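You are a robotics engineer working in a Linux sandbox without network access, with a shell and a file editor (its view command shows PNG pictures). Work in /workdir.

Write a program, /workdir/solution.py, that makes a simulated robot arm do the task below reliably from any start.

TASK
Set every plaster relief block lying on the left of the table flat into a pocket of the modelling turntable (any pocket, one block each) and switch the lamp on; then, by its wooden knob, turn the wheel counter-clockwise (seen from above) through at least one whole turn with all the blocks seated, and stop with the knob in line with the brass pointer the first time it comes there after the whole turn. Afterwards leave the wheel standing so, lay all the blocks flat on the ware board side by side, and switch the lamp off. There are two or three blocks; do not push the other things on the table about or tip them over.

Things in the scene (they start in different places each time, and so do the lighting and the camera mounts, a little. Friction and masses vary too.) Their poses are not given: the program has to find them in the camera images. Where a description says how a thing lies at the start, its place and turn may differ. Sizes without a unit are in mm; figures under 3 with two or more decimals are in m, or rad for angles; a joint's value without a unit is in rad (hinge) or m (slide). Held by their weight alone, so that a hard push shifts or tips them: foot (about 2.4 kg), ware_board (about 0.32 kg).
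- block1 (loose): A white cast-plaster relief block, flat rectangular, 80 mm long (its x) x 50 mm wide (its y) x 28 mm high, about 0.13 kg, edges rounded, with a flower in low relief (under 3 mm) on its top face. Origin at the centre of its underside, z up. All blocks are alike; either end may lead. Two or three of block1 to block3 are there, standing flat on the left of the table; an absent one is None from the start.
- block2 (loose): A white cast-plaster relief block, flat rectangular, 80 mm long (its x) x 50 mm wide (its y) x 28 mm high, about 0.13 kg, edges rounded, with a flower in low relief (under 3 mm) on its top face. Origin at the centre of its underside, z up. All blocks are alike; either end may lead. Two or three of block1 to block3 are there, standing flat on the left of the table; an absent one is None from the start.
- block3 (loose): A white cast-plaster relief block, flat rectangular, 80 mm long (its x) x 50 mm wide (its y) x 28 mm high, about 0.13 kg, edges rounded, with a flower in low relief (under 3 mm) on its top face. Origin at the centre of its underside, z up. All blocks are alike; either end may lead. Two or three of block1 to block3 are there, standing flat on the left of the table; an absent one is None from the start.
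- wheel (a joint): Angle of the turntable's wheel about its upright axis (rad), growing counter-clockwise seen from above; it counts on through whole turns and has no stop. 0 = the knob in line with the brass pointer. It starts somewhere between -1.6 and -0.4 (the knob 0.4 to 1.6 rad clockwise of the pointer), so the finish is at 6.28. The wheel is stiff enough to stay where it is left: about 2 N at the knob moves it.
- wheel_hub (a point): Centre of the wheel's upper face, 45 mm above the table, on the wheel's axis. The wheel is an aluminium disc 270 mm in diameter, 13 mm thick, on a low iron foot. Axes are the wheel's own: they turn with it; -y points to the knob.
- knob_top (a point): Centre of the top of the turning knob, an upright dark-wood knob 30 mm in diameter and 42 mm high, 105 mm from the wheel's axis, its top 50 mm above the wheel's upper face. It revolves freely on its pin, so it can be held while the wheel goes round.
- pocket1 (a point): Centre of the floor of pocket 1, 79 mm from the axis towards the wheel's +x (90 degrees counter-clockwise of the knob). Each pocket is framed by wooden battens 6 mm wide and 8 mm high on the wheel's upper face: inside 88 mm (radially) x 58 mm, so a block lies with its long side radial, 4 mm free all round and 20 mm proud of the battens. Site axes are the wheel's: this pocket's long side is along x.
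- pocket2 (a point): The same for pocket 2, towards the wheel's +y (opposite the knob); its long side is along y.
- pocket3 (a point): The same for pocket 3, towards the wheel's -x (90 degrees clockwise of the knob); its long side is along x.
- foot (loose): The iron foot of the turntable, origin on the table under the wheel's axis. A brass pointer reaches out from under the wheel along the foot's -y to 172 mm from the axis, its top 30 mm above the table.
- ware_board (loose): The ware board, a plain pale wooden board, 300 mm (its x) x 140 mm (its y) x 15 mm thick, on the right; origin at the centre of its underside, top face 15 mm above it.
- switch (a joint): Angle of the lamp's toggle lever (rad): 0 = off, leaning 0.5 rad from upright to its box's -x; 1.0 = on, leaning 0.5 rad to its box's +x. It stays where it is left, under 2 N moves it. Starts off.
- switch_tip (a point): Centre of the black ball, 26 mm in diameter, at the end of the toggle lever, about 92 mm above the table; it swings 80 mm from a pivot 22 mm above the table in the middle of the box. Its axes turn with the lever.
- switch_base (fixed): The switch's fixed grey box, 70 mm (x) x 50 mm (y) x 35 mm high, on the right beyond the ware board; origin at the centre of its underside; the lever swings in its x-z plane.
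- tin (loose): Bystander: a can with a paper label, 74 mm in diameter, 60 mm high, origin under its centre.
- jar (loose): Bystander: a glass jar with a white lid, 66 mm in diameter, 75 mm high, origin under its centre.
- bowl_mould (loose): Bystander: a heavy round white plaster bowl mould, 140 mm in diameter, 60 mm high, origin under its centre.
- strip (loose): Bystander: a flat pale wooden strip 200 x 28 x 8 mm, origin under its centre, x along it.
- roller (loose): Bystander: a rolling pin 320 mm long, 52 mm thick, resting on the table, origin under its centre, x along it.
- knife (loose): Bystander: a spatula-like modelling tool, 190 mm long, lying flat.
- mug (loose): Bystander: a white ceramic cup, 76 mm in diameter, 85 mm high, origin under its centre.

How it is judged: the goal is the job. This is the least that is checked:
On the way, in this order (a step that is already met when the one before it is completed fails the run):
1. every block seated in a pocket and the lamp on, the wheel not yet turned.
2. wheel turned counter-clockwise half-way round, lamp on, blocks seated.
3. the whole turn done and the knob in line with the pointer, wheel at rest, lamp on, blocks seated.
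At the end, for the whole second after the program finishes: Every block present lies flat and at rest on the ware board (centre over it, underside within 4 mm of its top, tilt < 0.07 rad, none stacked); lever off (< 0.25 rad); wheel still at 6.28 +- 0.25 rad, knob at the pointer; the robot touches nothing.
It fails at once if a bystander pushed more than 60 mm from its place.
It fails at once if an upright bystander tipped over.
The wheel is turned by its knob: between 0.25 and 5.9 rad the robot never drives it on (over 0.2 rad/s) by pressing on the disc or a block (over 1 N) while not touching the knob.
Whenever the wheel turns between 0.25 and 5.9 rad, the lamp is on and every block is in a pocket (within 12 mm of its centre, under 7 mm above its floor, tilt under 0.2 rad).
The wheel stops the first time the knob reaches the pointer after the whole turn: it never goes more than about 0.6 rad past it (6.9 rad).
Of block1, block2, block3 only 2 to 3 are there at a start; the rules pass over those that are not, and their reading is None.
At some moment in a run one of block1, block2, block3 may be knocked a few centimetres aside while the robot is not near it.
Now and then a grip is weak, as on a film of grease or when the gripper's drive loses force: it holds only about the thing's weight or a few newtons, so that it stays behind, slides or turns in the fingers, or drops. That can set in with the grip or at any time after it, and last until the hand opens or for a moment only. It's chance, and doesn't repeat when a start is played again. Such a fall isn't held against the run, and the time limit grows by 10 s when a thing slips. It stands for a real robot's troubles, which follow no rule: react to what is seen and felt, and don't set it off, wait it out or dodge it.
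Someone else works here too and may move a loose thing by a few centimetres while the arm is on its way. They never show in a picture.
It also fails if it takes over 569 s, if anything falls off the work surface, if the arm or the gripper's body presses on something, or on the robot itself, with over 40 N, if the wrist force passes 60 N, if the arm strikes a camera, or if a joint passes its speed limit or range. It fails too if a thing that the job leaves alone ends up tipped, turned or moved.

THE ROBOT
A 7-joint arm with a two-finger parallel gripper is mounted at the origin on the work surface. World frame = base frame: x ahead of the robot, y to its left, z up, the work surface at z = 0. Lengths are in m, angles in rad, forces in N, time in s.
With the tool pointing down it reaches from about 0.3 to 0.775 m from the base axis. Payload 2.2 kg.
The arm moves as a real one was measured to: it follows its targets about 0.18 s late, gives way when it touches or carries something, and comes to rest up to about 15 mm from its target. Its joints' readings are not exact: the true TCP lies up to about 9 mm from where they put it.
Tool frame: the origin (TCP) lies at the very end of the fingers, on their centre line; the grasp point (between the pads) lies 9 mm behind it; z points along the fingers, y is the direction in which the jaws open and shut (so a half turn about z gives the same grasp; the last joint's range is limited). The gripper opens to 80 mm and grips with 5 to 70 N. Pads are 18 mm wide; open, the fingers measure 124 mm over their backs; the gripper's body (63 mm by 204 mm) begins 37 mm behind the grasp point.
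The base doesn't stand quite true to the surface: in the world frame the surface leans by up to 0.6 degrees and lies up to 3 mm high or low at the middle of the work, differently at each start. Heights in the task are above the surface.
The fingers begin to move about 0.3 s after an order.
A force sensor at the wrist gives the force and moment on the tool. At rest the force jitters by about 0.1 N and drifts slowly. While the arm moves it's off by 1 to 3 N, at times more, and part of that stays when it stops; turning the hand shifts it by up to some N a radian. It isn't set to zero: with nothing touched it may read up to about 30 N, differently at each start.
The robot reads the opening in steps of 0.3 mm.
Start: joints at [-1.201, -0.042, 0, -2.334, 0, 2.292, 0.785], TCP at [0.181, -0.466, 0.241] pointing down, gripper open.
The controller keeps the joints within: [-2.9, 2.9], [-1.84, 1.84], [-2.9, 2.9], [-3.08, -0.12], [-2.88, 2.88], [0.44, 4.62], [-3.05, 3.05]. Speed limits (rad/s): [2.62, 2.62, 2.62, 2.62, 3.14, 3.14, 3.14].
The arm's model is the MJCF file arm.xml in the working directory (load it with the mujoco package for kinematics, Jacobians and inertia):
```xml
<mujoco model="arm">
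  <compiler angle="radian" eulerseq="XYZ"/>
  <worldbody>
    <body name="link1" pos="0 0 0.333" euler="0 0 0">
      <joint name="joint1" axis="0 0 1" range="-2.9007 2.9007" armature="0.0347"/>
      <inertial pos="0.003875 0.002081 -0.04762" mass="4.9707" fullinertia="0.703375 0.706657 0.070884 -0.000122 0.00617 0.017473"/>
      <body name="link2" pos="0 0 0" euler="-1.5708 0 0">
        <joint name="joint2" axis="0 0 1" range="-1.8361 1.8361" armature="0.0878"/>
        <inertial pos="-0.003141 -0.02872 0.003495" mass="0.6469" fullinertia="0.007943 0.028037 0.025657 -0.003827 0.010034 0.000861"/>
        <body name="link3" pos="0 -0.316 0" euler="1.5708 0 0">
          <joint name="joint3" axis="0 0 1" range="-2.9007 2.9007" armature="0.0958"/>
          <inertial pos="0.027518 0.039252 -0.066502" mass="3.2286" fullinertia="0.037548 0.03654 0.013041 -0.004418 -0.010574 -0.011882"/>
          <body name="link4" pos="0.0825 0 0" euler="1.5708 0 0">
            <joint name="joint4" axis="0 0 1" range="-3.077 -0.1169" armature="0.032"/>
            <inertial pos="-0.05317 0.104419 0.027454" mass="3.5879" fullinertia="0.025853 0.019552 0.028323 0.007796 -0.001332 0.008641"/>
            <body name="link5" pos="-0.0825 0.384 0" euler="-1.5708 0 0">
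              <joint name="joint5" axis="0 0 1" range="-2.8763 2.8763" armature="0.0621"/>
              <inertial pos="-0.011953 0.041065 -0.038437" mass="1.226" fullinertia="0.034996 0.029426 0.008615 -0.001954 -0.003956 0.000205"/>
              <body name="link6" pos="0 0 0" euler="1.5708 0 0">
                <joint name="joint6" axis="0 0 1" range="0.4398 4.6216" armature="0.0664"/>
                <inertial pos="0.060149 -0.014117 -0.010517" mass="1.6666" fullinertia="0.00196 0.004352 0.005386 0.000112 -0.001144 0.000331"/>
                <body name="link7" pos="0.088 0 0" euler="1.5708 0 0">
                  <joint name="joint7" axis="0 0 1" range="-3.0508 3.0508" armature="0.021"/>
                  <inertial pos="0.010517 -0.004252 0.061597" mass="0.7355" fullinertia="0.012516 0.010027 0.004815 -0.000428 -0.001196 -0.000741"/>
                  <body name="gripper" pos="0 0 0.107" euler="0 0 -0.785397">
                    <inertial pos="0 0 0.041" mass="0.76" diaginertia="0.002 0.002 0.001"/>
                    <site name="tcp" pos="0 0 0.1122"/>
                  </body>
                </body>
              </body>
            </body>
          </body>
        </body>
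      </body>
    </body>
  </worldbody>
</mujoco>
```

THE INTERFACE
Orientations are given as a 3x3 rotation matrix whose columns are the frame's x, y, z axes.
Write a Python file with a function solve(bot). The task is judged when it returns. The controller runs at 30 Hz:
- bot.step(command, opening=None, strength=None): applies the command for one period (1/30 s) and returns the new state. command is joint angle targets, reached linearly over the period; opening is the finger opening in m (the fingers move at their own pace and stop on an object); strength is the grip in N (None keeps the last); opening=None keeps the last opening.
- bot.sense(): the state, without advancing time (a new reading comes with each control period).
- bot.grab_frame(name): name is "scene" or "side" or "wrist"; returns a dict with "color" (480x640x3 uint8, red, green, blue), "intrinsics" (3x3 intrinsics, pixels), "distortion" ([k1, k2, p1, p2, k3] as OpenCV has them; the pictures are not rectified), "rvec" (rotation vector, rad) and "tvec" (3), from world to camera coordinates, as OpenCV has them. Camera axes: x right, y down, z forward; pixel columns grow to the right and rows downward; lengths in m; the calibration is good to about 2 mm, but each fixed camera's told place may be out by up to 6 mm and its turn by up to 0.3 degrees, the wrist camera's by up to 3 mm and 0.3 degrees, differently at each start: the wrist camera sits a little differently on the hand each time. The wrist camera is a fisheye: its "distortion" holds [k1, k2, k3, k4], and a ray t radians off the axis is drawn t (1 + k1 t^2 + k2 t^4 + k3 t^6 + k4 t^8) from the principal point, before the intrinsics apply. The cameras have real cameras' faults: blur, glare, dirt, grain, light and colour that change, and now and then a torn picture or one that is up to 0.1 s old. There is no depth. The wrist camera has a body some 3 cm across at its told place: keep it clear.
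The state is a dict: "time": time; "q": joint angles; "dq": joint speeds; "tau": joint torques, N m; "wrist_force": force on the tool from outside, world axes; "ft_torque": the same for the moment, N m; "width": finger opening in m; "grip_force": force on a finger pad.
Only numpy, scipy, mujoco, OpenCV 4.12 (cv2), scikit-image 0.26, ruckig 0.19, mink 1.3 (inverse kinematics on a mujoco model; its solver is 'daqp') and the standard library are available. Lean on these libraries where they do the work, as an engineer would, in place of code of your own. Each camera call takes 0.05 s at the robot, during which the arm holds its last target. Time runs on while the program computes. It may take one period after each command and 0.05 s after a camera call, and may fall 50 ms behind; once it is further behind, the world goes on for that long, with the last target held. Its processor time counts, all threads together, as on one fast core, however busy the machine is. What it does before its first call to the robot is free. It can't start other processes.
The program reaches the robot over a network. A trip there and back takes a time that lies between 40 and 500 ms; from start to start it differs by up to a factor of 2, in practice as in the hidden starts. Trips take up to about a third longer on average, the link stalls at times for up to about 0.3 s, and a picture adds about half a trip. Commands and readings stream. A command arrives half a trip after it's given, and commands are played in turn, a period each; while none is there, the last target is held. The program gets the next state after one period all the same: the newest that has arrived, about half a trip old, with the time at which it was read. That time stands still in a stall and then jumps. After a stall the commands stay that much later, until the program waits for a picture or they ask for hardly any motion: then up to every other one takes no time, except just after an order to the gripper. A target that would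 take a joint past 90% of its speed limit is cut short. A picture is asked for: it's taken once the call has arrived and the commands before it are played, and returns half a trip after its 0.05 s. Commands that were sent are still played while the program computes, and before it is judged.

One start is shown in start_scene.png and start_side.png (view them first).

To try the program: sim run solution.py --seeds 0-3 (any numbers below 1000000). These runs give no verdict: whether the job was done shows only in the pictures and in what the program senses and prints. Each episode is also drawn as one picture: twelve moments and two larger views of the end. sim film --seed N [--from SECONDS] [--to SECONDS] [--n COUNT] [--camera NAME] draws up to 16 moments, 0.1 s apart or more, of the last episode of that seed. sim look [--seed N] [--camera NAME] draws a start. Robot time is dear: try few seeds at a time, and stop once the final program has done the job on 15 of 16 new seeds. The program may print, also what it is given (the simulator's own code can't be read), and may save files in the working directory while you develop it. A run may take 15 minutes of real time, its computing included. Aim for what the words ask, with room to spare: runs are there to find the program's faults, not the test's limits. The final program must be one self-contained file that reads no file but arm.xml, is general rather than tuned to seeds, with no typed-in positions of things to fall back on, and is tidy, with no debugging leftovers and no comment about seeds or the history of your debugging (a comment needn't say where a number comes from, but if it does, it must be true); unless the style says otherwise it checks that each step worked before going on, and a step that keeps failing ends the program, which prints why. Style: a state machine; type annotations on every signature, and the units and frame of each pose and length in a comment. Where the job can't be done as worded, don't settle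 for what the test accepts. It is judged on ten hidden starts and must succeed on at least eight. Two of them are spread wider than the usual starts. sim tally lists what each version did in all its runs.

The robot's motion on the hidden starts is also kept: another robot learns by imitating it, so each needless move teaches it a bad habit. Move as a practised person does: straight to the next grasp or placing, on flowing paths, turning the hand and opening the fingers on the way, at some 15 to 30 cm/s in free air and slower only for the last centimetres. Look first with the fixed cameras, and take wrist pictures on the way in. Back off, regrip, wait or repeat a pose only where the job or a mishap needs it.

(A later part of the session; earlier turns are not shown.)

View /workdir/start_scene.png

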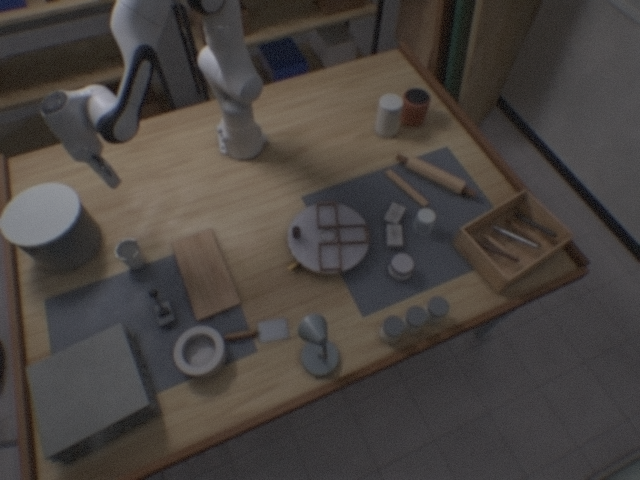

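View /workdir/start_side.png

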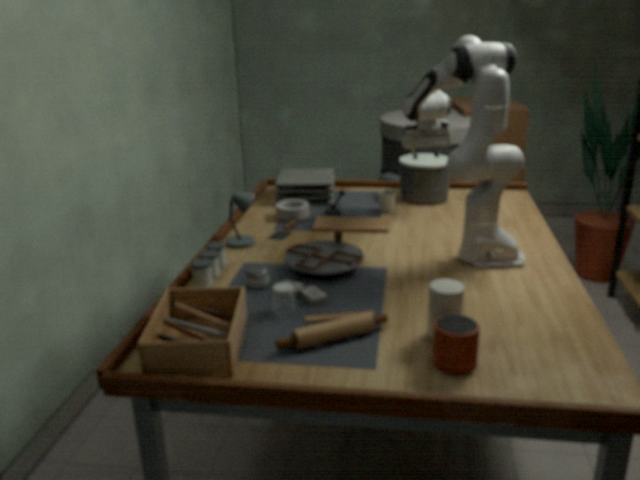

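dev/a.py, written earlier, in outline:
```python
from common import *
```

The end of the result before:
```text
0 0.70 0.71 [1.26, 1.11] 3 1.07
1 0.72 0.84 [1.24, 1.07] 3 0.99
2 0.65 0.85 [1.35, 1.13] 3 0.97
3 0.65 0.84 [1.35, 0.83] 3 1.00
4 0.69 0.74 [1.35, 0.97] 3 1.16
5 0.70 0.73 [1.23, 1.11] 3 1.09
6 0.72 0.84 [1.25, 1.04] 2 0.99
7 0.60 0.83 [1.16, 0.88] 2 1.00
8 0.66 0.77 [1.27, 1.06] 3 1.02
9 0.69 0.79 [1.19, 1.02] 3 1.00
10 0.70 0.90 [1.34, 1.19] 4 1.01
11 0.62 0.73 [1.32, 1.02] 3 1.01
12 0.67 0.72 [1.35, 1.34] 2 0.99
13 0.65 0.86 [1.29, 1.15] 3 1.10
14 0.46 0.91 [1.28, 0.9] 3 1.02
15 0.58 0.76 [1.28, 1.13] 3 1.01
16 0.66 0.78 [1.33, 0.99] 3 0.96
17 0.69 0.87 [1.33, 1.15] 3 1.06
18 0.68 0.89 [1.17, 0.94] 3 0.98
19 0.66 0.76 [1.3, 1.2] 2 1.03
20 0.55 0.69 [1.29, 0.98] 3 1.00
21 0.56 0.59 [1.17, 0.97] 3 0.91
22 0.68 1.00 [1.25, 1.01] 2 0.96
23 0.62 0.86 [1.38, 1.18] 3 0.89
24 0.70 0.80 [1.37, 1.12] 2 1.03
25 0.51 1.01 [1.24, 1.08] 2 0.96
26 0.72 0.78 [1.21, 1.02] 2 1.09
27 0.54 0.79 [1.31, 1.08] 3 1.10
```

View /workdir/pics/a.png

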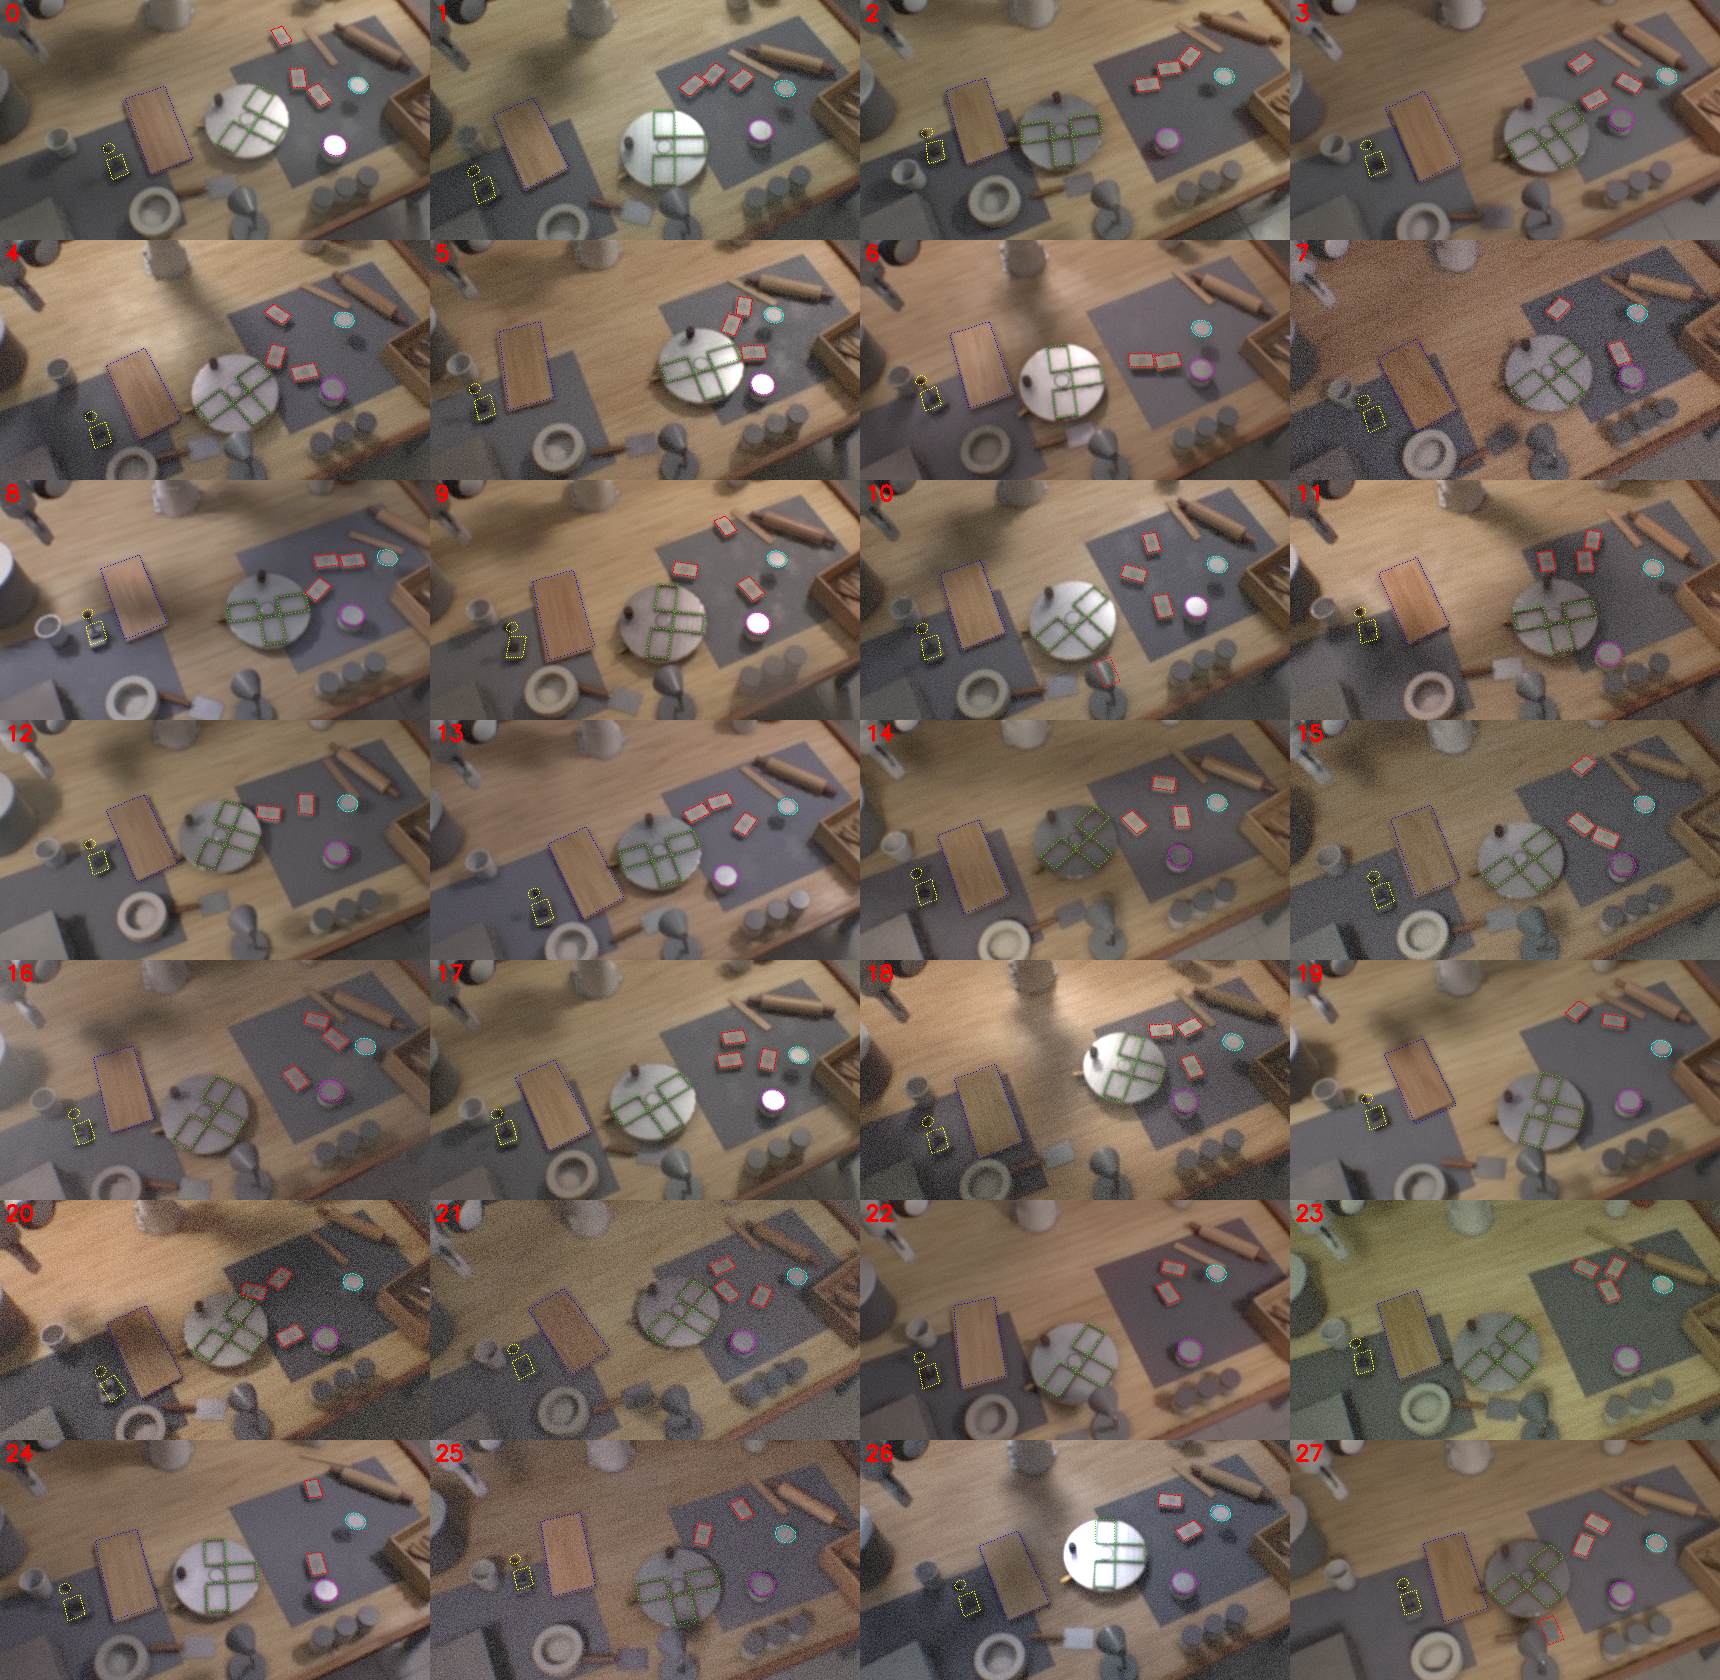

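```bash
cd /workdir/dev; cat > p3_arm.py <<'E'

# --------------------------------------------------------------------------------------- arm

PERIOD = 1 / 30      # s
FREE_SPEED = 0.27    # m/s
NEAR_SPEED = 0.07    # m/s, for the last centimetres
TURN_LEVER = 0.17    # m of path that one radian of hand rotation counts for
ACCELERATION = 0.7   # m/s^2
JERK = 4.0           # m/s^3

# The servo is a joint spring plus a Cartesian spring at the flange, working against dry friction.
# Stiffness and friction were checked against logged torques; targets are led to cancel their effect.
JOINT_STIFFNESS = np.diag([40.0, 30.0, 50.0, 25.0, 35.0, 25.0, 10.0])  # N m/rad
JOINT_DAMPING = np.diag([4.0, 6.0, 5.0, 5.0, 3.0, 2.0, 1.0])           # N m s/rad
FLANGE_STIFFNESS = np.diag([400.0] * 3 + [15.0] * 3)                   # N/m, N m/rad
FLANGE_DAMPING = np.diag([37.0] * 3 + [2.0] * 3)                       # N s/m, N m s/rad
TORQUE_BIAS = np.array([-0.45, -1.25, -0.3, 1.0, 0.0, 0.05, -0.06])    # N m
FRICTION = np.array([0.7, 1.2, 0.0, 0.95, 0.5, 0.56, 0.51])            # N m


@dataclass
class Leg:
    """A straight stretch of a path; the next one starts `blend` m before this one ends."""
    goal: Hand
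    speed: float = FREE_SPEED  # m/s
    blend: float = 0.03        # m


def profile(length: float, speed: float) -> Array:
    """Distance covered (m) at each period of a smooth rest-to-rest move at up to `speed` (m/s)."""
    request, result = ruckig.InputParameter(1), ruckig.Trajectory(1)
    request.target_position = [length]
    request.max_velocity, request.max_acceleration, request.max_jerk = [speed], [ACCELERATION], [JERK]
    ruckig.Ruckig(1).calculate(request, result)
    times = np.linspace(0, result.duration, int(result.duration / PERIOD) + 2)
    return np.array([result.at_time(t)[0][0] for t in times])


def flowing_path(start: Hand, legs: Sequence[Leg]) -> Array:
    """One `Hand` per period along overlapping legs, so that corners are rounded without a stop."""
    path, previous, begin = np.array([start]), start, 0
    for leg in legs:
        change, previous = leg.goal - previous, leg.goal
        length = max(np.linalg.norm(change[:3]), TURN_LEVER * np.abs(change[3:]).max())
        if length < 1e-4:
            continue
        covered = profile(length, leg.speed)
        path = np.pad(path, ((0, max(0, begin + len(covered) - len(path))), (0, 0)), "edge")
        share = np.pad(covered / length, (begin, len(path) - begin - len(covered)), "edge")
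        path = path + np.outer(share, change)
        begin += int(np.searchsorted(covered, length - min(leg.blend, 0.6 * length)))
    return path


class Arm:
    """Streams hand poses to the robot and works its gripper and cameras."""

    def __init__(self, bot: Any) -> None:
        self.model = mujoco.MjModel.from_xml_path("arm.xml")
        self.data = mujoco.MjData(self.model)
        self.solver = mink.Configuration(self.model)
        self.reach_task = mink.FrameTask("tcp", "site", position_cost=1.0, orientation_cost=0.3)
        self.elbow_task = mink.PostureTask(self.model, cost=np.array([0, 0, 0.1, 0, 0, 0, 0]))
        self.bot = bot
        self.state = bot.sense()
        self.solver.update(self.state["q"])
        self.elbow_task.set_target(self.state["q"])
        tool = self.tool()
        self.hand = np.array([*tool[:3, 3], yaw_of(tool), 0.0])  # where the TCP is meant to be
        self.joint_speed = np.zeros(7)                           # rad/s, as meant
        self.sliding = -np.clip(TORQUE_BIAS / np.maximum(FRICTION, 1e-6), -1, 1)  # -1..1 per joint
        self.load = np.zeros(3)                                  # N, world: force the tool exerts
        self.order: tuple[float | None, float | None] = (None, None)

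    def tool(self) -> Pose:
        """The tool frame according to the newest joint readings."""
        self.data.qpos[:] = self.state["q"]
        mujoco.mj_kinematics(self.model, self.data)
        pose = make_pose(self.data.site("tcp").xpos)
        pose[:3, :3] = self.data.site("tcp").xmat.reshape(3, 3)
        return pose

    def lead(self, q: Array, speed: Array, acceleration: Array) -> Array:
        """How far (rad) the joint targets must lead `q` for the arm to be at `q`."""
        model, data = self.model, self.data
        data.qpos[:] = q
        mujoco.mj_forward(model, data)
        flange, tip, torque = np.zeros((6, 7)), np.zeros((3, 7)), np.zeros(7)
        mujoco.mj_jacBody(model, data, flange[:3], flange[3:], model.body("gripper").id)
        mujoco.mj_jacSite(model, data, tip, None, model.site("tcp").id)
        mujoco.mj_mulM(model, data, torque, acceleration)
        torque += (JOINT_DAMPING + flange.T @ FLANGE_DAMPING @ flange) @ speed
        torque += TORQUE_BIAS + FRICTION * self.sliding + tip.T @ self.load
        return np.linalg.solve(JOINT_STIFFNESS + flange.T @ FLANGE_STIFFNESS @ flange, torque)

    def send(self, hand: Hand) -> None:
        """Spend one period going to `hand`."""
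        before = self.solver.q
        self.reach_task.set_target(mink.SE3.from_matrix(tool_pose(hand)))
        for _ in range(2):
            step = mink.solve_ik(self.solver, [self.reach_task, self.elbow_task], 1.0, "daqp", 1e-5)
            self.solver.integrate_inplace(step, 1.0)
        q = self.solver.q
        speed = (q - before) / PERIOD
        acceleration = np.clip((speed - self.joint_speed) / PERIOD, -4.0, 4.0)
        self.sliding = np.clip(self.sliding + np.clip((q - before) / 0.0004, -0.5, 0.5), -1, 1)
        self.hand, self.joint_speed = np.array(hand), speed
        self.state = self.bot.step(q + self.lead(q, speed, acceleration), *self.order)
        self.order = (None, None)

    def follow(self, path: Array, alarm: Callable[[], bool] | None = None,
               load: Callable[[Hand], Array] | None = None) -> bool:
        """Run along a path; if `alarm` goes off, brake on it and return False."""
        index, pace, stopped = 0.0, 1.0, False
        while index < len(path) - 1 and pace > 0.01:
            stopped = stopped or (alarm is not None and alarm())
            pace -= 0.1 * stopped
            index = min(index + pace, len(path) - 1)
            low = min(int(index), len(path) - 2)
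            hand = path[low] + (index - low) * (path[low + 1] - path[low])
            if load is not None:
                self.load = load(hand)
            self.send(hand)
        return not stopped

    def move(self, legs: Sequence[Leg], alarm: Callable[[], bool] | None = None) -> bool:
        """Flow through the legs; False if `alarm` stopped the move."""
        return self.follow(flowing_path(self.hand, legs), alarm)

    def hold(self, seconds: float, until: Callable[[], bool] | None = None) -> bool:
        """Stand still for `seconds`, or just until the condition holds (then True)."""
        for _ in range(round(seconds / PERIOD)):
            self.send(self.hand)
            if until is not None and until():
                return True
        return False

    def at_rest(self) -> bool:
        """Whether the newest readings show the arm standing near where it is meant to be."""
        return bool(np.abs(self.state["dq"]).max() < 0.02
                    and np.linalg.norm(self.tool()[:3, 3] - self.hand[:3]) < 0.02)

    def fingers(self, opening: float, strength: float | None = None) -> None:
        """Order an opening (m) and a grip (N); the order goes out with the next period."""
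        self.order = (opening, strength)

    def grip(self, strength: float, width: float) -> bool:
        """Close with `strength` (N); True once the pads press on something `width` m wide."""
        def closed() -> bool:
            widths.append(self.state["width"])
            still = len(widths) > 3 and abs(widths[-4] - widths[-1]) < 0.0005
            return widths[-1] < width - 0.008 or (still and self.holds(width, 0.003) and
                                                  self.state["grip_force"] > 1.0)

        widths: list[float] = []
        self.fingers(0.0, strength)
        self.hold(2.5, closed)
        return self.holds(width, 0.004)

    def holds(self, width: float, slack: float = 0.006) -> bool:
        """Whether the opening is that of a thing `width` m wide, within `slack` (m)."""
        return abs(self.state["width"] - width) < slack

    def release(self, opening: float) -> None:
        """Open to `opening` (m) and give the fingers time to come away."""
        self.fingers(opening)
        self.hold(0.3)
        self.load = np.zeros(3)
        self.hold(0.1)

    def picture(self, camera: str, count: int = 1) -> View:
        """The mean of `count` pictures from a fixed camera."""
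        frames = [self.bot.grab_frame(camera) for _ in range(count)]
        self.state = self.bot.sense()
        return View({**frames[0], "color": np.mean([f["color"] for f in frames], axis=0)}, 1.0)

    def look(self) -> View:
        """A wrist picture with the gripper's own parts hidden."""
        self.hold(0.17)
        view = View(self.bot.grab_frame("wrist"), 0.8)
        self.state = self.bot.sense()
        tool, pad = self.tool(), self.state["width"] / 2
        parts = [((0.0, 0.021), (y, y + 0.03), (-0.06, -0.044)) for y in np.arange(-0.12, 0.1, 0.03)]
        for side in (-1, 1):
            parts += [((-0.011, 0.011), (side * (pad - 0.003), side * (pad + 0.018)), (-0.02, 0.001)),
                      ((-0.011, 0.012), (side * (pad + 0.003), side * (pad + 0.030)), (-0.06, -0.022))]
        for part in parts:
            view.hide(apply(tool, np.array(list(itertools.product(*part)))))
        return view


# ---------------------------------------------------------------------------------- planning

GRASP_HEIGHT = 0.015  # m from a block's underside up to the TCP
BLOCK_GRIP = 35.0     # N
ROOM = 0.009          # m wanted between the hand and anything it should not touch
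ARM_REACH = 0.775     # m from the base axis; what stands beyond it is not mapped


@dataclass
class Grasp:
    hand: Hand
    opening: float  # m
    room: float     # m between the hand and the nearest other thing
    cost: float


def room_around(hand: Hand, opening: float, obstacles: Array) -> float:
    """Least distance (m) from the fingers, body or camera to points on things' tops (m, world)."""
    x, y, z = apply(np.linalg.inv(tool_pose(hand)), obstacles).T
    pad = opening / 2
    # Centre x, centre y, half x, half y and height above the TCP of each part's underside.
    parts = [(0, 0, 0.009, pad + 0.015, 0.0), (0, 0, 0.010, pad + 0.022, 0.022),
             (0, 0, 0.0315, 0.102, 0.046), (0.0705, -0.012, 0.018, 0.018, 0.075)]
    outside = np.array([[np.abs(x - cx) - hx, np.abs(y - cy) - hy, height + z]
                        for cx, cy, hx, hy, height in parts])
    distance = np.linalg.norm(np.maximum(outside, 0), axis=1) + np.minimum(outside.max(axis=1), 0)
    return float(distance.min(initial=1.0))


def yaw_choices(position: Array, yaw: float, period: float = np.pi) -> list[float]:
    """The yaws (rad) a multiple of `period` from `yaw` that the last joint allows at `position` (m)."""
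    bearing = np.arctan2(position[1], position[0])
    options = wrap(yaw, period) + period * np.arange(-2, 3)
    return [float(y) for y in options if abs(np.pi / 4 + bearing - y) < 2.85]


def overreach(hand: Hand) -> float:
    """How far (m) the gripper's body or its camera sticks out beyond the mapped part of the table."""
    corners = [(x, y, -0.046) for x in (-0.032, 0.032) for y in (-0.102, 0.102)] + [(0.09, -0.012, -0.09)]
    radius = np.linalg.norm(apply(tool_pose(hand), np.array(corners))[:, :2], axis=1).max()
    return max(0.0, float(radius) - ARM_REACH)


def plan_grasp(block: Pose, obstacles: Array, yaw_cost: Callable[[float], float]) -> Grasp:
    """The plainest grasp across a block's width that leaves the hand room.

    In a tight spot the hand slides along the block, stands off to one side, grips higher or leans.
    """
    obstacles = obstacles[np.linalg.norm(obstacles[:, :2] - block[:2, 3], axis=1) < 0.17]
    options = []
    for yaw in yaw_choices(block[:3, 3], yaw_of(block)):
        turning = yaw_cost(yaw)
        for slide, (aside, opening), higher, roll in itertools.product(
                (0.0, 0.008, -0.008, 0.016, -0.016, 0.023, -0.023),
                ((0.0, 0.068), (0.0, 0.060), (0.003, 0.062), (-0.003, 0.062), (0.010, 0.079), (-0.010, 0.079)),
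                (0.0, 0.003), (0.0, 0.1, -0.1, 0.2, -0.2)):
            gap = (opening - BLOCK[1]) / 2 - abs(aside)
            oddness = (35 * abs(slide) + 40 * abs(aside) + 60 * (0.009 - gap) + 80 * higher + 7 * abs(roll))
            options.append((turning + oddness, yaw, slide, aside, opening, higher, roll))
    best = None
    for cost, yaw, slide, aside, opening, higher, roll in sorted(options):
        if best is not None and cost >= best.cost:
            break
        centre = apply(block, np.array([slide, aside, GRASP_HEIGHT + higher]))
        hand = np.array([*centre, yaw, roll])
        room = room_around(hand, opening, obstacles)
        cost += 350 * max(0.0, ROOM - room) + 60 * overreach(hand)
        if best is None or cost < best.cost:
            best = Grasp(hand, opening, room, cost)
    return best


def raised(hand: Hand, z: float) -> Hand:
    """The same hand pose at height `z` (m, world)."""
    return np.array([hand[0], hand[1], z, hand[3], hand[4]])


def backed_off(hand: Hand, distance: float) -> Hand:
    """The hand pose `distance` m back along its fingers."""
    return np.array([*apply(tool_pose(hand), np.array([0.0, 0.0, -distance])), hand[3], hand[4]])


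def route(start: Hand, goal: Hand, obstacles: Array, hanging: float) -> list[Leg]:
    """Legs from `start` to `goal`, no higher than the things on the way need.

    `hanging` is how far (m) a held thing reaches below the TCP.
    """
    stops = [start, goal]
    middle = (start + goal) / 2
    inward = 0.34 / np.linalg.norm(middle[:2])
    if inward > 1 and np.linalg.norm((goal - start)[:2]) > 0.3:  # swing round the robot's own base
        middle[:2] *= inward
        stops.insert(1, middle)
    track = np.vstack([np.linspace(a, b, 20) for a, b in itertools.pairwise(stops)])
    distance = np.linalg.norm(track[:, None, :2] - obstacles[:, :2], axis=2)
    needed = np.where(distance < 0.07, obstacles[:, 2] + hanging + 0.022,
                      np.where(distance < 0.125, obstacles[:, 2] - 0.025, 0.0)).max(axis=1, initial=0.0)
    floor = 0.095
    while np.any(np.linspace(max(start[2], floor), max(goal[2], floor), len(track)) < needed):
        floor += 0.005
    heights = np.linspace(max(start[2], floor), max(goal[2], floor), len(stops))
    legs = [Leg(backed_off(start, heights[0] - start[2]), blend=0.04)]
    legs += [Leg(raised(stop, z), blend=0.05) for stop, z in zip(stops[1:], heights[1:])]
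    legs[-1].blend = 0.025
    return legs + [Leg(goal)]

E
cat > p4_job.py <<'E'

# ----------------------------------------------------------------------------- state machine

class State(Enum):
    SURVEY = auto()  # find everything with the fixed cameras
    PICK = auto()    # take the next block
    SEAT = auto()    # set the held block into a pocket
    SWITCH = auto()  # throw the lamp's lever
    TURN = auto()    # turn the wheel by its knob until the knob is at the pointer
    LAY = auto()     # lay the held block on the ware board
    SEARCH = auto()  # find a block that is not where it was
    REVIEW = auto()  # last look at the finished job
    DONE = auto()


class Place(Enum):
    LOOSE = auto()
    HAND = auto()
    POCKET = auto()
    BOARD = auto()


class StepFailed(Exception):
    """A step did not work; the message says why and `retry` is the state that tries again."""

    def __init__(self, reason: str, retry: State | None = None) -> None:
        super().__init__(reason)
        self.retry = retry


@dataclass(eq=False)
class Block:
    pose: Pose                  # centre of the underside, world
    place: Place = Place.LOOSE
    pocket: int | None = None
    confirmed: bool = False     # seen by the wrist camera
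    doubtful: bool = False      # may have moved since it was laid down


@dataclass
class Job:
    """What is known about the table, and one method per state."""
    arm: Arm
    wheel: Pose = field(default_factory=lambda: np.eye(4))   # hub, world
    board: Pose = field(default_factory=lambda: np.eye(4))   # centre of the underside, world
    switches: list[Pose] = field(default_factory=list)       # box underside, world; likeliest first
    uprights: dict[tuple[float, float], Pose] = field(default_factory=dict)  # by (radius, height)
    blocks: list[Block] = field(default_factory=list)
    current: Block | None = None
    in_hand: Pose = field(default_factory=lambda: np.eye(4))  # the held block, tool frame
    grasp_roll: float = 0.0       # rad the hand leaned when it took that block
    aligned: bool = False         # the survey has been shifted into the wrist camera's frame
    lamp_on: bool = False
    pointer: float | None = None  # rad: the wheel's world yaw with the knob at the pointer
    angle: float | None = None    # rad: knob past the pointer, counted through whole turns
    turned: bool = False
    failures: dict[tuple, int] = field(default_factory=dict)

    MAX_FAILURES = 5  # of one step on one block

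    def run(self) -> None:
        """Step through the states until the job is done or a step keeps failing."""
        steps = {State.SURVEY: self.survey, State.PICK: self.pick, State.SEAT: self.seat,
                 State.SWITCH: self.switch, State.TURN: self.turn, State.LAY: self.lay,
                 State.SEARCH: self.search, State.REVIEW: self.review}
        state = State.SURVEY
        while state is not State.DONE:
            try:
                state = steps[state]() or self.next_state()
            except StepFailed as failure:
                key = state, self.turned, self.current
                self.failures[key] = self.failures.get(key, 0) + 1
                print(f"{self.arm.state['time']:.1f} s, {state.name}: {failure}")
                if self.failures[key] >= self.MAX_FAILURES:
                    print(f"Giving up: {state.name} keeps failing ({failure}).")
                    return
                state = failure.retry or self.next_state()
        print(f"Job done after {self.arm.state['time']:.1f} s.")

    def next_state(self) -> State:
        """What is left to do, in the task's order."""
        if self.waiting():
            return State.PICK
        self.current = None
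        if self.lamp_on == self.turned:
            return State.SWITCH
        return State.REVIEW if self.turned else State.TURN

    # What is where.

    def waiting(self) -> list[Block]:
        """The blocks that still have to be moved, or checked, in this half of the job."""
        goal = Place.BOARD if self.turned else Place.POCKET
        return [b for b in self.blocks if b.place is not goal or b.doubtful]

    def obstacles(self, without: Block | None = None) -> Array:
        """Points (m, world) on the tops of the known things."""
        wheel = np.vstack([circle([0, 0, 0], WHEEL_RADIUS, 0.006), pocket_frames(BATTEN_WIDTH, 0.012),
                           circle([0, -KNOB_ORBIT, KNOB_HEIGHT], KNOB_RADIUS, 0.006)])
        if without is not None and without.place is Place.POCKET:  # its own battens pass under the pads
            wheel = wheel[wheel[:, 2] > BATTEN_HEIGHT]
        lever = np.vstack([circle(ball_centre(lean) + [0, 0, BALL_RADIUS], BALL_RADIUS, 0.01)
                           for lean in (-LEVER_LEAN, 0.0, LEVER_LEAN)])
        things = [(self.wheel, wheel), (self.switches[0], lever)]
        things += [(pose, circle([0, 0, height], radius, 0.006))
                   for (radius, height), pose in self.uprights.items()]
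        things += [(b.pose, rectangle(BLOCK, BLOCK[2] + 0.001, 0.006))
                   for b in self.blocks if b is not without and b.place is not Place.HAND]
        return np.vstack([apply(pose, outline[:, :3]) for pose, outline in things])

    def table_z(self) -> float:
        """Height (m, world) of the table as the arm finds it."""
        return float(self.wheel[2, 3] - WHEEL_TOP)

    def pocket_of(self, pose: Pose) -> int | None:
        """The pocket in which a block at `pose` is seated, if any."""
        corners = np.array(list(itertools.product(*zip(-BLOCK[:2] / 2, BLOCK[:2] / 2), [0.0])))
        for index in range(3):
            inside = apply(np.linalg.inv(pocket_pose(self.wheel, index)) @ pose, corners)
            if np.all(np.abs(inside[:, :2]) < POCKET / 2 + 0.0015) and inside[:, 2].mean() < 0.006:
                return index
        return None

    def on_board(self, pose: Pose) -> bool:
        """Whether a block at `pose` lies flat on the ware board."""
        outline = apply(np.linalg.inv(self.board) @ pose, rectangle(BLOCK, 0.0, 0.01)[:, :3])
        return bool(np.all(np.abs(outline[:, :2]) < BOARD[:2] / 2 + 0.005) and tilt_of(pose) < 0.1
                    and abs(outline[:, 2].mean() - BOARD[2]) < 0.012)

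    def update_wheel(self, pose: Pose) -> None:
        """Take a new hub pose; the knob's count and the seated blocks go with it."""
        if self.angle is not None:
            self.angle += wrap(yaw_of(pose) - yaw_of(self.wheel))
        for block in self.blocks:
            if block.place is Place.POCKET:
                block.pose = pose @ np.linalg.inv(self.wheel) @ block.pose
        self.wheel = pose

    def find_block(self, view: View, block: Block, reach: float) -> bool:
        """Update a block's pose from a wrist picture if it is within `reach` (m) of where it was."""
        yaws = np.arange(0, np.pi, np.pi / 32)
        others = [b for b in self.blocks if b is not block and b.place is not Place.HAND]
        for pose in see_blocks(view, block.pose, reach, 3, yaws):
            if all(apart(pose, b.pose) > min(0.04, apart(pose, block.pose)) for b in others):
                block.pose, block.confirmed = pose, True
                return True
        return False

    def confirm_block(self, view: View, block: Block) -> bool:
        """Update a block's pose from a wrist picture if it has hardly moved."""
        yaws = yaw_of(block.pose) + np.arange(-0.3, 0.31, 0.1)
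        found = see_blocks(view, block.pose, 0.018, 1, yaws)
        if found:
            block.pose, block.confirmed = found[0], True
        return bool(found)

    # Moves shared by the states.

    def travel(self, goal: Hand) -> None:
        """Go to `goal` over whatever is in the way; a held block is watched for slipping out."""
        arm, block = self.arm, self.current
        if block is None or block.place is not Place.HAND:
            arm.move(route(arm.hand, goal, self.obstacles(), 0.0))
            return

        def lost() -> bool:
            if arm.holds(BLOCK[1]):
                block.pose = arm.tool() @ self.in_hand
            return not arm.holds(BLOCK[1])

        if not arm.move(route(arm.hand, goal, self.obstacles(), GRASP_HEIGHT + 0.003), lost):
            self.dropped()

    def dropped(self) -> None:
        """Note that the current block has left the hand."""
        self.current.place = Place.LOOSE
        self.arm.load = np.zeros(3)
        raise StepFailed("the block slipped out of the fingers", State.SEARCH)

    def descend(self, goal: Hand, slow: float, limit: float) -> bool:
        """Come down to `goal`, slowly for the last `slow` m; stop if the force passes `limit` (N)."""
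        arm, unloaded = self.arm, self.arm.state["wrist_force"]
        above = backed_off(goal, max(slow, (arm.hand[2] - goal[2]) * 0.8))
        above[2] = min(above[2], arm.hand[2])
        legs = [Leg(above, blend=0.03), Leg(backed_off(goal, slow), 0.2, 0.008), Leg(goal, NEAR_SPEED)]
        return arm.move(legs, lambda: np.linalg.norm(arm.state["wrist_force"] - unloaded) > limit)

    def turning_cost(self, hand: Hand, yaw: float) -> float:
        """Cost of bringing the hand from `yaw` (rad) to `hand`: the turn, and sticking out too far."""
        return 0.3 * abs(hand[3] - yaw) + 60 * overreach(hand)

    def carry_pose(self, target: Pose, yaw: float) -> tuple[float, Hand]:
        """Cost and hand pose that put a centrally held block at `target`, coming from `yaw` (rad)."""
        obstacles = self.obstacles(self.current)
        obstacles = obstacles[obstacles[:, 2] > target[2, 3] + GRASP_HEIGHT]
        hands = [np.array([*target[:2, 3], target[2, 3] + GRASP_HEIGHT, y, 0.0])
                 for y in yaw_choices(target[:3, 3], yaw_of(target))]
        return min(((self.turning_cost(h, yaw) + 350 * max(0.0, ROOM - room_around(h, 0.062, obstacles)), h)
                    for h in hands), key=lambda option: option[0])

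    def free_pocket(self, start: Array, yaw: float) -> tuple[float, Hand, int]:
        """Cost, hand pose and index of the handiest empty pocket, coming from `start` (m) and `yaw` (rad)."""
        taken = {b.pocket for b in self.blocks if b.place is Place.POCKET}
        options = []
        for index in sorted({0, 1, 2} - taken):
            pocket = pocket_pose(self.wheel, index)
            cost, hand = self.carry_pose(pocket, yaw)
            if any(b.place is Place.LOOSE and b is not self.current and b.pose[2, 3] > pocket[2, 3] - 0.01
                   and apart(b.pose, pocket) < 0.07 for b in self.blocks):
                cost += 100
            options.append((cost + 3 * np.linalg.norm(pocket[:2, 3] - start[:2]), hand, index))
        return min(options, key=lambda option: option[0])

    def free_slot(self) -> Pose:
        """Where the next block goes: across the board, in a row with the others along its length."""
        others = [b.pose for b in self.blocks if b is not self.current]
        taken = np.vstack([apply(np.linalg.inv(self.board) @ pose, rectangle(BLOCK, 0.0, 0.01)[:, :3])
                           for pose in others])
        taken = taken[np.abs(taken[:, 1]) < BLOCK[0] / 2 + 0.01, 0]
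        laid = sum(b.place is Place.BOARD for b in self.blocks)
        wanted = 0.08 * (laid - (len(self.blocks) - 1) / 2)
        spots = np.arange(-0.115, 0.116, 0.005)
        gap = np.abs(spots[:, None] - taken).min(axis=1, initial=1.0) - BLOCK[1] / 2
        x = spots[np.argmin(np.abs(spots - wanted) + 30 * np.maximum(0, 0.026 - gap))]
        return self.board @ make_pose([x, 0.0, BOARD[2]], np.pi / 2)

    def grasp_for(self, block: Block) -> Grasp:
        """The best grasp of a block, counting the hand's turns there and on to where it goes."""
        def yaw_cost(yaw: float) -> float:
            onward = (self.carry_pose(self.free_slot(), yaw) if self.turned
                      else self.free_pocket(block.pose[:3, 3], yaw))
            return 0.3 * abs(yaw - self.arm.hand[3]) + onward[0]

        return plan_grasp(block.pose, self.obstacles(block), yaw_cost)

    def look_while_holding(self) -> View:
        """A wrist picture that also updates the held block's pose in the hand, and then hides it."""
        arm = self.arm
        view = arm.look()
        if not arm.holds(BLOCK[1]):
            self.dropped()
        seen = see_held_block(view, arm.tool() @ self.in_hand, abs(self.grasp_roll) / 2)
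        if seen is not None:
            self.in_hand = np.linalg.inv(arm.tool()) @ seen
        self.current.pose = arm.tool() @ self.in_hand
        corners = np.array(list(itertools.product(*zip(-BLOCK / 2 - 0.002, BLOCK / 2 + 0.002))))
        view.hide(apply(self.current.pose, corners + [0, 0, BLOCK[2] / 2]))
        return view

    def set_down(self, target: Pose, opening: float) -> None:
        """Lower the held block onto `target`, feel that it got there, and open to `opening` (m)."""
        arm, block = self.arm, self.current
        held = tool_pose(np.array([0.0, 0.0, 0.0, arm.hand[3], 0.0])) @ self.in_hand
        lean = np.arctan2(held[:3, 2] @ heading(arm.hand[3] + np.pi / 2), held[2, 2])
        goal = np.array([0.0, 0.0, 0.0, arm.hand[3] + wrap(yaw_of(target) - yaw_of(held), np.pi),
                         lean if abs(lean) > 0.05 else 0.0])
        held = tool_pose(goal) @ self.in_hand
        lowest = apply(held, rectangle(BLOCK - 0.006, 0.0, 0.01)[:, :3])[:, 2].min()
        goal[:3] = target[:3, 3] - [held[0, 3], held[1, 3], lowest + 0.0015]

        self.descend(goal, 0.016, 12.0)
        arm.hold(1.2, lambda: arm.at_rest() and arm.tool()[2, 3] < goal[2] + 0.012)
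        block.pose = arm.tool() @ self.in_hand
        if not arm.holds(BLOCK[1]):
            self.dropped()
        short = arm.tool()[2, 3] - goal[2]
        if short > 0.007:
            raise StepFailed(f"the block stopped {short * 1000:.0f} mm too high",
                             State.LAY if self.turned else State.SEAT)
        arm.release(opening)
        block.pose = target

    # The states.

    def survey(self) -> State | None:
        """Find the wheel, board, switch, jar, tin and blocks with the fixed cameras."""
        scene, side = self.arm.picture("scene", 2), self.arm.picture("side")
        wheel_score, self.wheel = survey_wheel(scene, half_table(0, 0.004))
        board_score, self.board = survey_board(scene, side)
        if wheel_score < 0.35 or board_score < 0.45:
            raise StepFailed("the wheel or the ware board was not found", State.SURVEY)
        self.switches = survey_switch(scene, side, self.board)
        scene.hide(apply(self.wheel, circle([0, 0, 0], WHEEL_RADIUS - 0.005, 0.01)[:, :3]))
        for size in (JAR, TIN):
            self.uprights[size] = survey_upright(scene, side, size)[1]
            scene.hide(apply(self.uprights[size], circle([0, 0, size[1]], size[0], 0.01)[:, :3]))
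        grid = half_table(1, 0.0025)
        found = survey_blocks(scene, grid, 0.0, in_reach(grid) & (grid.points[..., 1] > 0.08))
        if len(found) < 2:
            raise StepFailed("fewer than two blocks were found", State.SURVEY)
        self.blocks = [Block(pose) for pose in found[:3]]
        return None

    def pick(self) -> State | None:
        """Look at the handiest waiting block from above, then grasp it."""
        arm, plans = self.arm, {}
        for self.current in self.waiting():
            plans[self.current] = self.grasp_for(self.current)
        self.current = block = min(plans, key=lambda b: (
            plans[b].cost + 2 * np.linalg.norm(b.pose[:2, 3] - arm.hand[:2])
            - 100 * (b.pose[2, 3] > self.table_z() + 0.02 and b.place is Place.LOOSE)))
        arm.fingers(max(plans[block].opening, 0.068))
        self.travel(backed_off(plans[block].hand, 0.085))

        view, expected = arm.look(), block.pose
        if block.place is Place.POCKET and not self.wheel_in_place(view):
            return State.TURN
        if not (self.confirm_block(view, block) or self.find_block(view, block, 0.07)):
            raise StepFailed("the block is not where it was", State.SEARCH)
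        self.look_around(view, block, expected)
        if self.turned and self.on_board(block.pose):
            block.place, block.doubtful = Place.BOARD, False
            return None
        if not self.turned and self.pocket_of(block.pose) is not None:
            block.place, block.pocket, block.doubtful = Place.POCKET, self.pocket_of(block.pose), False
            return None
        if self.pocket_of(block.pose) is None:
            block.place, block.doubtful = Place.LOOSE, False

        grasp = self.grasp_for(block)
        arm.fingers(grasp.opening)
        if not self.descend(grasp.hand, 0.018, 12.0):
            raise StepFailed("the hand met something on its way down")
        if not arm.grip(BLOCK_GRIP, BLOCK[1]):
            arm.release(grasp.opening)
            raise StepFailed("the fingers missed the block")
        self.in_hand = np.linalg.inv(arm.tool()) @ block.pose
        sign = np.sign(self.in_hand[0, 0])  # the pads square and centre the block
        swing = Rotation.from_euler("y", -np.arctan(self.in_hand[2, 0] / self.in_hand[0, 0])).as_matrix()
        self.in_hand[:3, :3] = swing @ np.diag([sign, -sign, -1.0])
        self.in_hand[1, 3] = 0.0
        self.grasp_roll, block.place = grasp.hand[4], Place.HAND
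        arm.load = np.array([0.0, 0.0, 1.3])
        return State.LAY if self.turned else State.SEAT

    def look_around(self, view: View, block: Block, expected: Pose) -> None:
        """Update the things that stand around the block about to be grasped."""
        if not self.aligned and apart(block.pose, expected) < 0.018:
            shift = make_pose(block.pose[:3, 3] - expected[:3, 3])
            self.wheel = shift @ self.wheel
            self.uprights = {size: shift @ pose for size, pose in self.uprights.items()}
            for other in self.blocks:
                other.pose = other.pose if other.confirmed else shift @ other.pose
            self.aligned = True
        if block.place is Place.POCKET:
            return
        for size, pose in self.uprights.items():
            if apart(pose, block.pose) < 0.18 and (seen := see_upright(view, pose, size)) is not None:
                self.uprights[size] = seen
        for other in self.blocks:
            if other is not block and other.place is Place.LOOSE and apart(other.pose, block.pose) < 0.13:
                self.confirm_block(view, other) or self.find_block(view, other, 0.05)
        if apart(block.pose, self.wheel) < WHEEL_RADIUS + 0.07:
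            if (seen := see_wheel(view, self.wheel, 0.04, 0.15)) is not None:
                self.update_wheel(seen)

    def wheel_in_place(self, view: View) -> bool:
        """Check that the knob stands at the pointer, as long as it may still be turned there."""
        if (seen := see_wheel(view, self.wheel, 0.05, 0.3)) is not None:
            self.update_wheel(seen)
        if self.turned and abs(self.angle - 2 * np.pi) > 0.1 and len(self.waiting()) == len(self.blocks):
            print(f"The knob stands {self.angle - 2 * np.pi:+.2f} rad from the pointer.")
            self.turned = False
            return False
        return True

    def seat(self) -> State | None:
        """Carry the block over a pocket, see both in one picture, and lower it in."""
        arm = self.arm
        _, hand, index = self.free_pocket(arm.hand[:3], arm.hand[3])
        held = tool_pose(hand) @ self.in_hand
        hand[:2] += hand[:2] - held[:2, 3]
        self.travel(raised(hand, hand[2] + 0.05))
        seen = see_wheel(self.look_while_holding(), self.wheel, 0.06, 0.3)
        if seen is None:
            self.update_wheel(survey_wheel(arm.picture("scene"),
                                           Grid(self.wheel[:2, 3], np.array([0.1, 0.1]), 0.004))[1])
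            raise StepFailed("the pocket was not seen", State.SEAT)
        self.update_wheel(seen)
        self.set_down(pocket_pose(self.wheel, index), 0.064)
        self.current.place, self.current.pocket = Place.POCKET, index
        return None

    def switch(self) -> State | None:
        """Straddle the lever's ball, sweep it over to the other stop, and see that it stayed."""
        arm = self.arm
        start = LEVER_LEAN if self.lamp_on else -LEVER_LEAN

        def at_ball(box: Pose, lean: float, yaw: float) -> Hand:
            return np.array([*(apply(box, ball_centre(lean)) - [0, 0, 0.007]), yaw, 0.0])

        box = self.switches[0]
        yaw = min(yaw_choices(box[:3, 3], yaw_of(box) + np.pi / 2), key=lambda y: abs(y - arm.hand[3]))
        arm.fingers(0.044)
        self.travel(backed_off(at_ball(box, start, yaw), 0.07))
        view = arm.look()
        seen = see_switch(view, box, 0.05, 0.6, start)
        if seen is None:
            if see_switch(view, box, 0.05, 0.6, -start) is not None:
                self.lamp_on = not self.lamp_on
                return None
            if not self.lamp_on and self.failures.get((State.SWITCH, False, None)):
                self.switches.append(self.switches.pop(0))
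            raise StepFailed("the switch was not seen")
        self.switches = [seen]
        yaw += wrap(yaw_of(seen) - yaw_of(box))

        if not self.descend(at_ball(seen, start, yaw), 0.012, 12.0):
            raise StepFailed("the hand met something beside the lever")
        sweep = profile(2 * LEVER_LEAN * LEVER_LENGTH, 0.1) / (2 * LEVER_LEAN * LEVER_LENGTH)
        path = np.array([at_ball(seen, start * (1 - 2 * share), yaw) for share in sweep])
        slack = 0.022 - BALL_RADIUS + 0.003  # the pad has to come up to the ball, and the arm gives way
        path[:, :3] -= np.outer(sweep, np.sign(start) * slack * seen[:3, 0])
        arm.follow(path)
        arm.move([Leg(backed_off(at_ball(seen, -start, yaw), 0.055) + [*(path[-1, :2] - at_ball(seen, -start, yaw)[:2]), 0, 0, 0])])
        lean = see_lever(arm.look(), seen)
        if abs(lean + start) > 0.17:
            raise StepFailed(f"the lever stopped at a lean of {lean:+.2f} rad")
        self.lamp_on = not self.lamp_on
        return None

    def turn(self) -> State | None:
        """Check the loaded wheel from above, take the knob and lead it round to the pointer."""
        arm = self.arm
        over = 0.65 * self.wheel[:3, 3] + 0.35 * knob_top(self.wheel)
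        bearing = np.arctan2(self.wheel[1, 3], self.wheel[0, 3])
        yaw = min((np.pi + bearing, np.pi / 2 + bearing, bearing, bearing - np.pi / 2), key=lambda y:
                  self.turning_cost(np.array([*(self.wheel[:3, 3] + KNOB_ORBIT * heading(bearing)), y, 0.0]),
                                    arm.hand[3]))
        arm.fingers(0.079)
        self.travel(np.array([*over[:2], self.wheel[2, 3] + 0.19, yaw, 0.0]))
        view = arm.look()
        seen = see_wheel(view, self.wheel, 0.06, 0.3 if self.angle is None else 1.2)
        if seen is None:
            raise StepFailed("the wheel was not seen")
        self.update_wheel(seen)
        for block in self.blocks:
            block.pose = pocket_pose(self.wheel, block.pocket)
            if not (self.confirm_block(view, block) and self.pocket_of(block.pose) is not None):
                self.find_block(view, block, 0.07)
                block.place = Place.LOOSE
        if self.waiting():
            raise StepFailed("a block is not seated in its pocket")
        if self.angle is None:
            score, self.pointer = see_pointer(view, self.wheel, yaw_of(seen) + np.arange(0.2, 1.8, 0.01))
            if score < 0.4:
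                raise StepFailed("the pointer was not seen")
            self.angle = yaw_of(seen) - self.pointer

        def at_knob(angle: float) -> Hand:
            wheel = make_pose(self.wheel[:3, 3], self.pointer + angle)
            return np.array([*(knob_top(wheel) - [0, 0, 0.017]), yaw, 0.0])

        def angle_at(position: Array) -> float:
            radial = position[:2] - self.wheel[:2, 3]
            return float(np.arctan2(radial[1], radial[0]) + np.pi / 2)

        def lost() -> bool:
            if arm.holds(2 * KNOB_RADIUS, 0.004):
                self.update_wheel(make_pose(self.wheel[:3, 3], angle_at(arm.tool()[:3, 3])))
            return not arm.holds(2 * KNOB_RADIUS, 0.004)

        arm.fingers(0.052)
        if not self.descend(at_knob(self.angle), 0.016, 12.0):
            raise StepFailed("the hand met something at the knob")
        kept = arm.grip(25.0, 2 * KNOB_RADIUS)
        if kept:
            left = 2 * np.pi - self.angle
            path = [at_knob(self.angle + np.sign(left) * arc / KNOB_ORBIT)
                    for arc in profile(abs(left) * KNOB_ORBIT, 0.13)]
            kept = arm.follow(np.array(path), lost, lambda hand: 2 * np.sign(left) * heading(angle_at(hand)))
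            arm.load = np.zeros(3)
            arm.hold(1.2, lambda: lost() or arm.at_rest())
            kept = kept and not lost()
        arm.release(0.068)
        if not kept:
            raise StepFailed("the knob slipped out of the fingers")
        self.turned = True
        return None

    def lay(self) -> State | None:
        """Carry the block over the ware board, look where there is room, and lay it there."""
        arm = self.arm
        hand = self.carry_pose(self.free_slot(), arm.hand[3])[1]
        self.travel(raised(hand, hand[2] + 0.1))
        view = self.look_while_holding()
        self.board[2, 3] = self.table_z() if not any(b.place is Place.BOARD for b in self.blocks) else self.board[2, 3]
        seen = see_board(view, self.board)
        if seen is None:
            raise StepFailed("the ware board was not seen", State.LAY)
        for other in self.blocks:
            if other.place is Place.BOARD:
                other.pose = seen @ np.linalg.inv(self.board) @ other.pose
                if apart(other.pose, self.current.pose) < 0.12:
                    self.confirm_block(view, other) or self.find_block(view, other, 0.05)
        self.board = seen
        self.set_down(self.free_slot(), 0.062)
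        self.current.place, self.current.doubtful = Place.BOARD, False
        return None

    def search(self) -> State | None:
        """Find the current block again: from higher up with the wrist camera, then with the scene camera."""
        arm, block = self.arm, self.current
        block.place, last = Place.LOOSE, block.pose
        arm.fingers(0.079)
        yaw = min(yaw_choices(last[:3, 3], arm.hand[3]), key=lambda y: abs(y - arm.hand[3]))
        self.travel(np.array([*last[:2, 3], self.table_z() + 0.2, yaw, 0.0]))
        view = arm.look()
        for z in (self.table_z() + BOARD[2] / 2, self.wheel[2, 3] + BATTEN_HEIGHT / 2):
            block.pose = make_pose([*last[:2, 3], z])
            if self.find_block(view, block, 0.15):
                return State.PICK
        block.pose = last
        if not block.confirmed and len(self.blocks) > 2:
            self.blocks.remove(block)
            return None
        raise StepFailed("the block was not found", State.SEARCH)

    def review(self) -> State | None:
        """See with the scene camera that the blocks still lie where they were laid."""
        grid = Grid(self.board[:2, 3], np.array([0.22, 0.16]), 0.0025)
        found = survey_blocks(self.arm.picture("scene"), grid, BOARD[2], in_reach(grid))
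        for block in self.blocks:
            block.doubtful = not any(apart(block.pose, pose) < 0.025 for pose in found)
        return None if self.waiting() else State.DONE


def solve(bot: Any) -> None:
    """Do the job on the robot `bot`."""
    Job(Arm(bot)).run()
E
cat > build.sh <<'E'
cd /workdir/dev; cat p1_head.py p2_find.py p3_arm.py p4_job.py > ../solution.py
E
sh build.sh
cat > t4.py <<'E'
from common import *
import sys,time,os; sys.path.insert(0,'/workdir'); os.chdir('/workdir')
import solution as S; from solution import *
np.set_printoptions(precision=4,suppress=True)
of=S.fit; drawn=[]
def nf(view,sil,*a,**k):
    r=of(view,sil,*a,**k); drawn.append(view.project(apply(r.pose,sil(apply(np.linalg.inv(r.pose),view.eye))[:,:3]))); print('     fit sup %.2f vis %.2f'%(r.support,r.visible),r.pose[:3,3],'yaw %.3f tilt %.3f'%(yaw_of(r.pose),tilt_of(r.pose))); return r
S.fit=nf
ot=S.trace
def nt(*a):
    r=ot(*a); print('     trace %.2f'%r.max()); return r
S.trace=nt
class B:
    def sense(s): return s.f['s']
    def step(s,*a): return s.f['s']
    def grab_frame(s,n): return s.f
for seed,sw,bd,w,b in ((13,(0.591,-0.394),(0.5,-0.233,.09),(0.55,0.004,-1.66),(0.4575,0.185)),(7,(0.507,-0.462),(0.442,-0.31,.09),(0.61,0.072,-1.3),(0.4,0.2225))):
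    L=pickle.load(open('data/m%d.pkl'%seed,'rb')); ims=[]
    for f in L['f'][1:]:
        bot=B(); bot.f=f; arm=Arm(bot); v=arm.look(); tag=f['tag']; print(seed,tag); drawn.clear(); t0=time.time()
        if tag=='switch': p=see_switch(v,make_pose([*sw,0]),0.05,0.6,-0.5); print(see_lever(v,p)); see_switch(v,make_pose([*sw,0]),0.05,0.6,0.5)
        if tag=='board': see_board(v,make_pose([*bd[:2],0],bd[2]))
        if tag in('block','block2','low','shut'): bl=see_blocks(v,make_pose([*b,0]),0.07,3,np.arange(0,np.pi,np.pi/32))
        if tag=='at': ih=np.linalg.inv(arm.tool())@bl[0]; sg=np.sign(ih[0,0]); ih[:3,:3]=np.diag([sg,-sg,-1]); ih[1,3]=0; print(ih[:3,3])
        if tag in('held','pocket'):
            h=see_held_block(v,arm.tool()@ih,0); print('inhand',(np.linalg.inv(arm.tool())@h)[:3,3]); corners = np.array(list(itertools.product(*zip(-BLOCK / 2 - 0.002, BLOCK / 2 + 0.002)))); v.hide(apply(h, corners + [0, 0, BLOCK[2] / 2]))
        if tag in('wheel','pocket','block2'): wp=see_wheel(v,make_pose([*w[:2],.045],w[2]),0.06,0.3)
        if tag=='wheel': print('pointer',see_pointer(v,wp,yaw_of(wp)+np.arange(.2,1.8,.01)))
        print('     %.2fs'%(time.time()-t0))
        im=f['color'].copy(); im[v.clear==0,2]=200
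        for d_ in drawn:
            for u in d_: cv2.circle(im,tuple(np.round(u).astype(int)),1,(255,0,0),-1)
        if tag not in('switch2','at'): ims.append(im)
    save('pics/a%d.png'%seed,np.vstack([np.hstack(ims[i:i+3]) for i in range(0,9,3)]))
E
python t4.py
```

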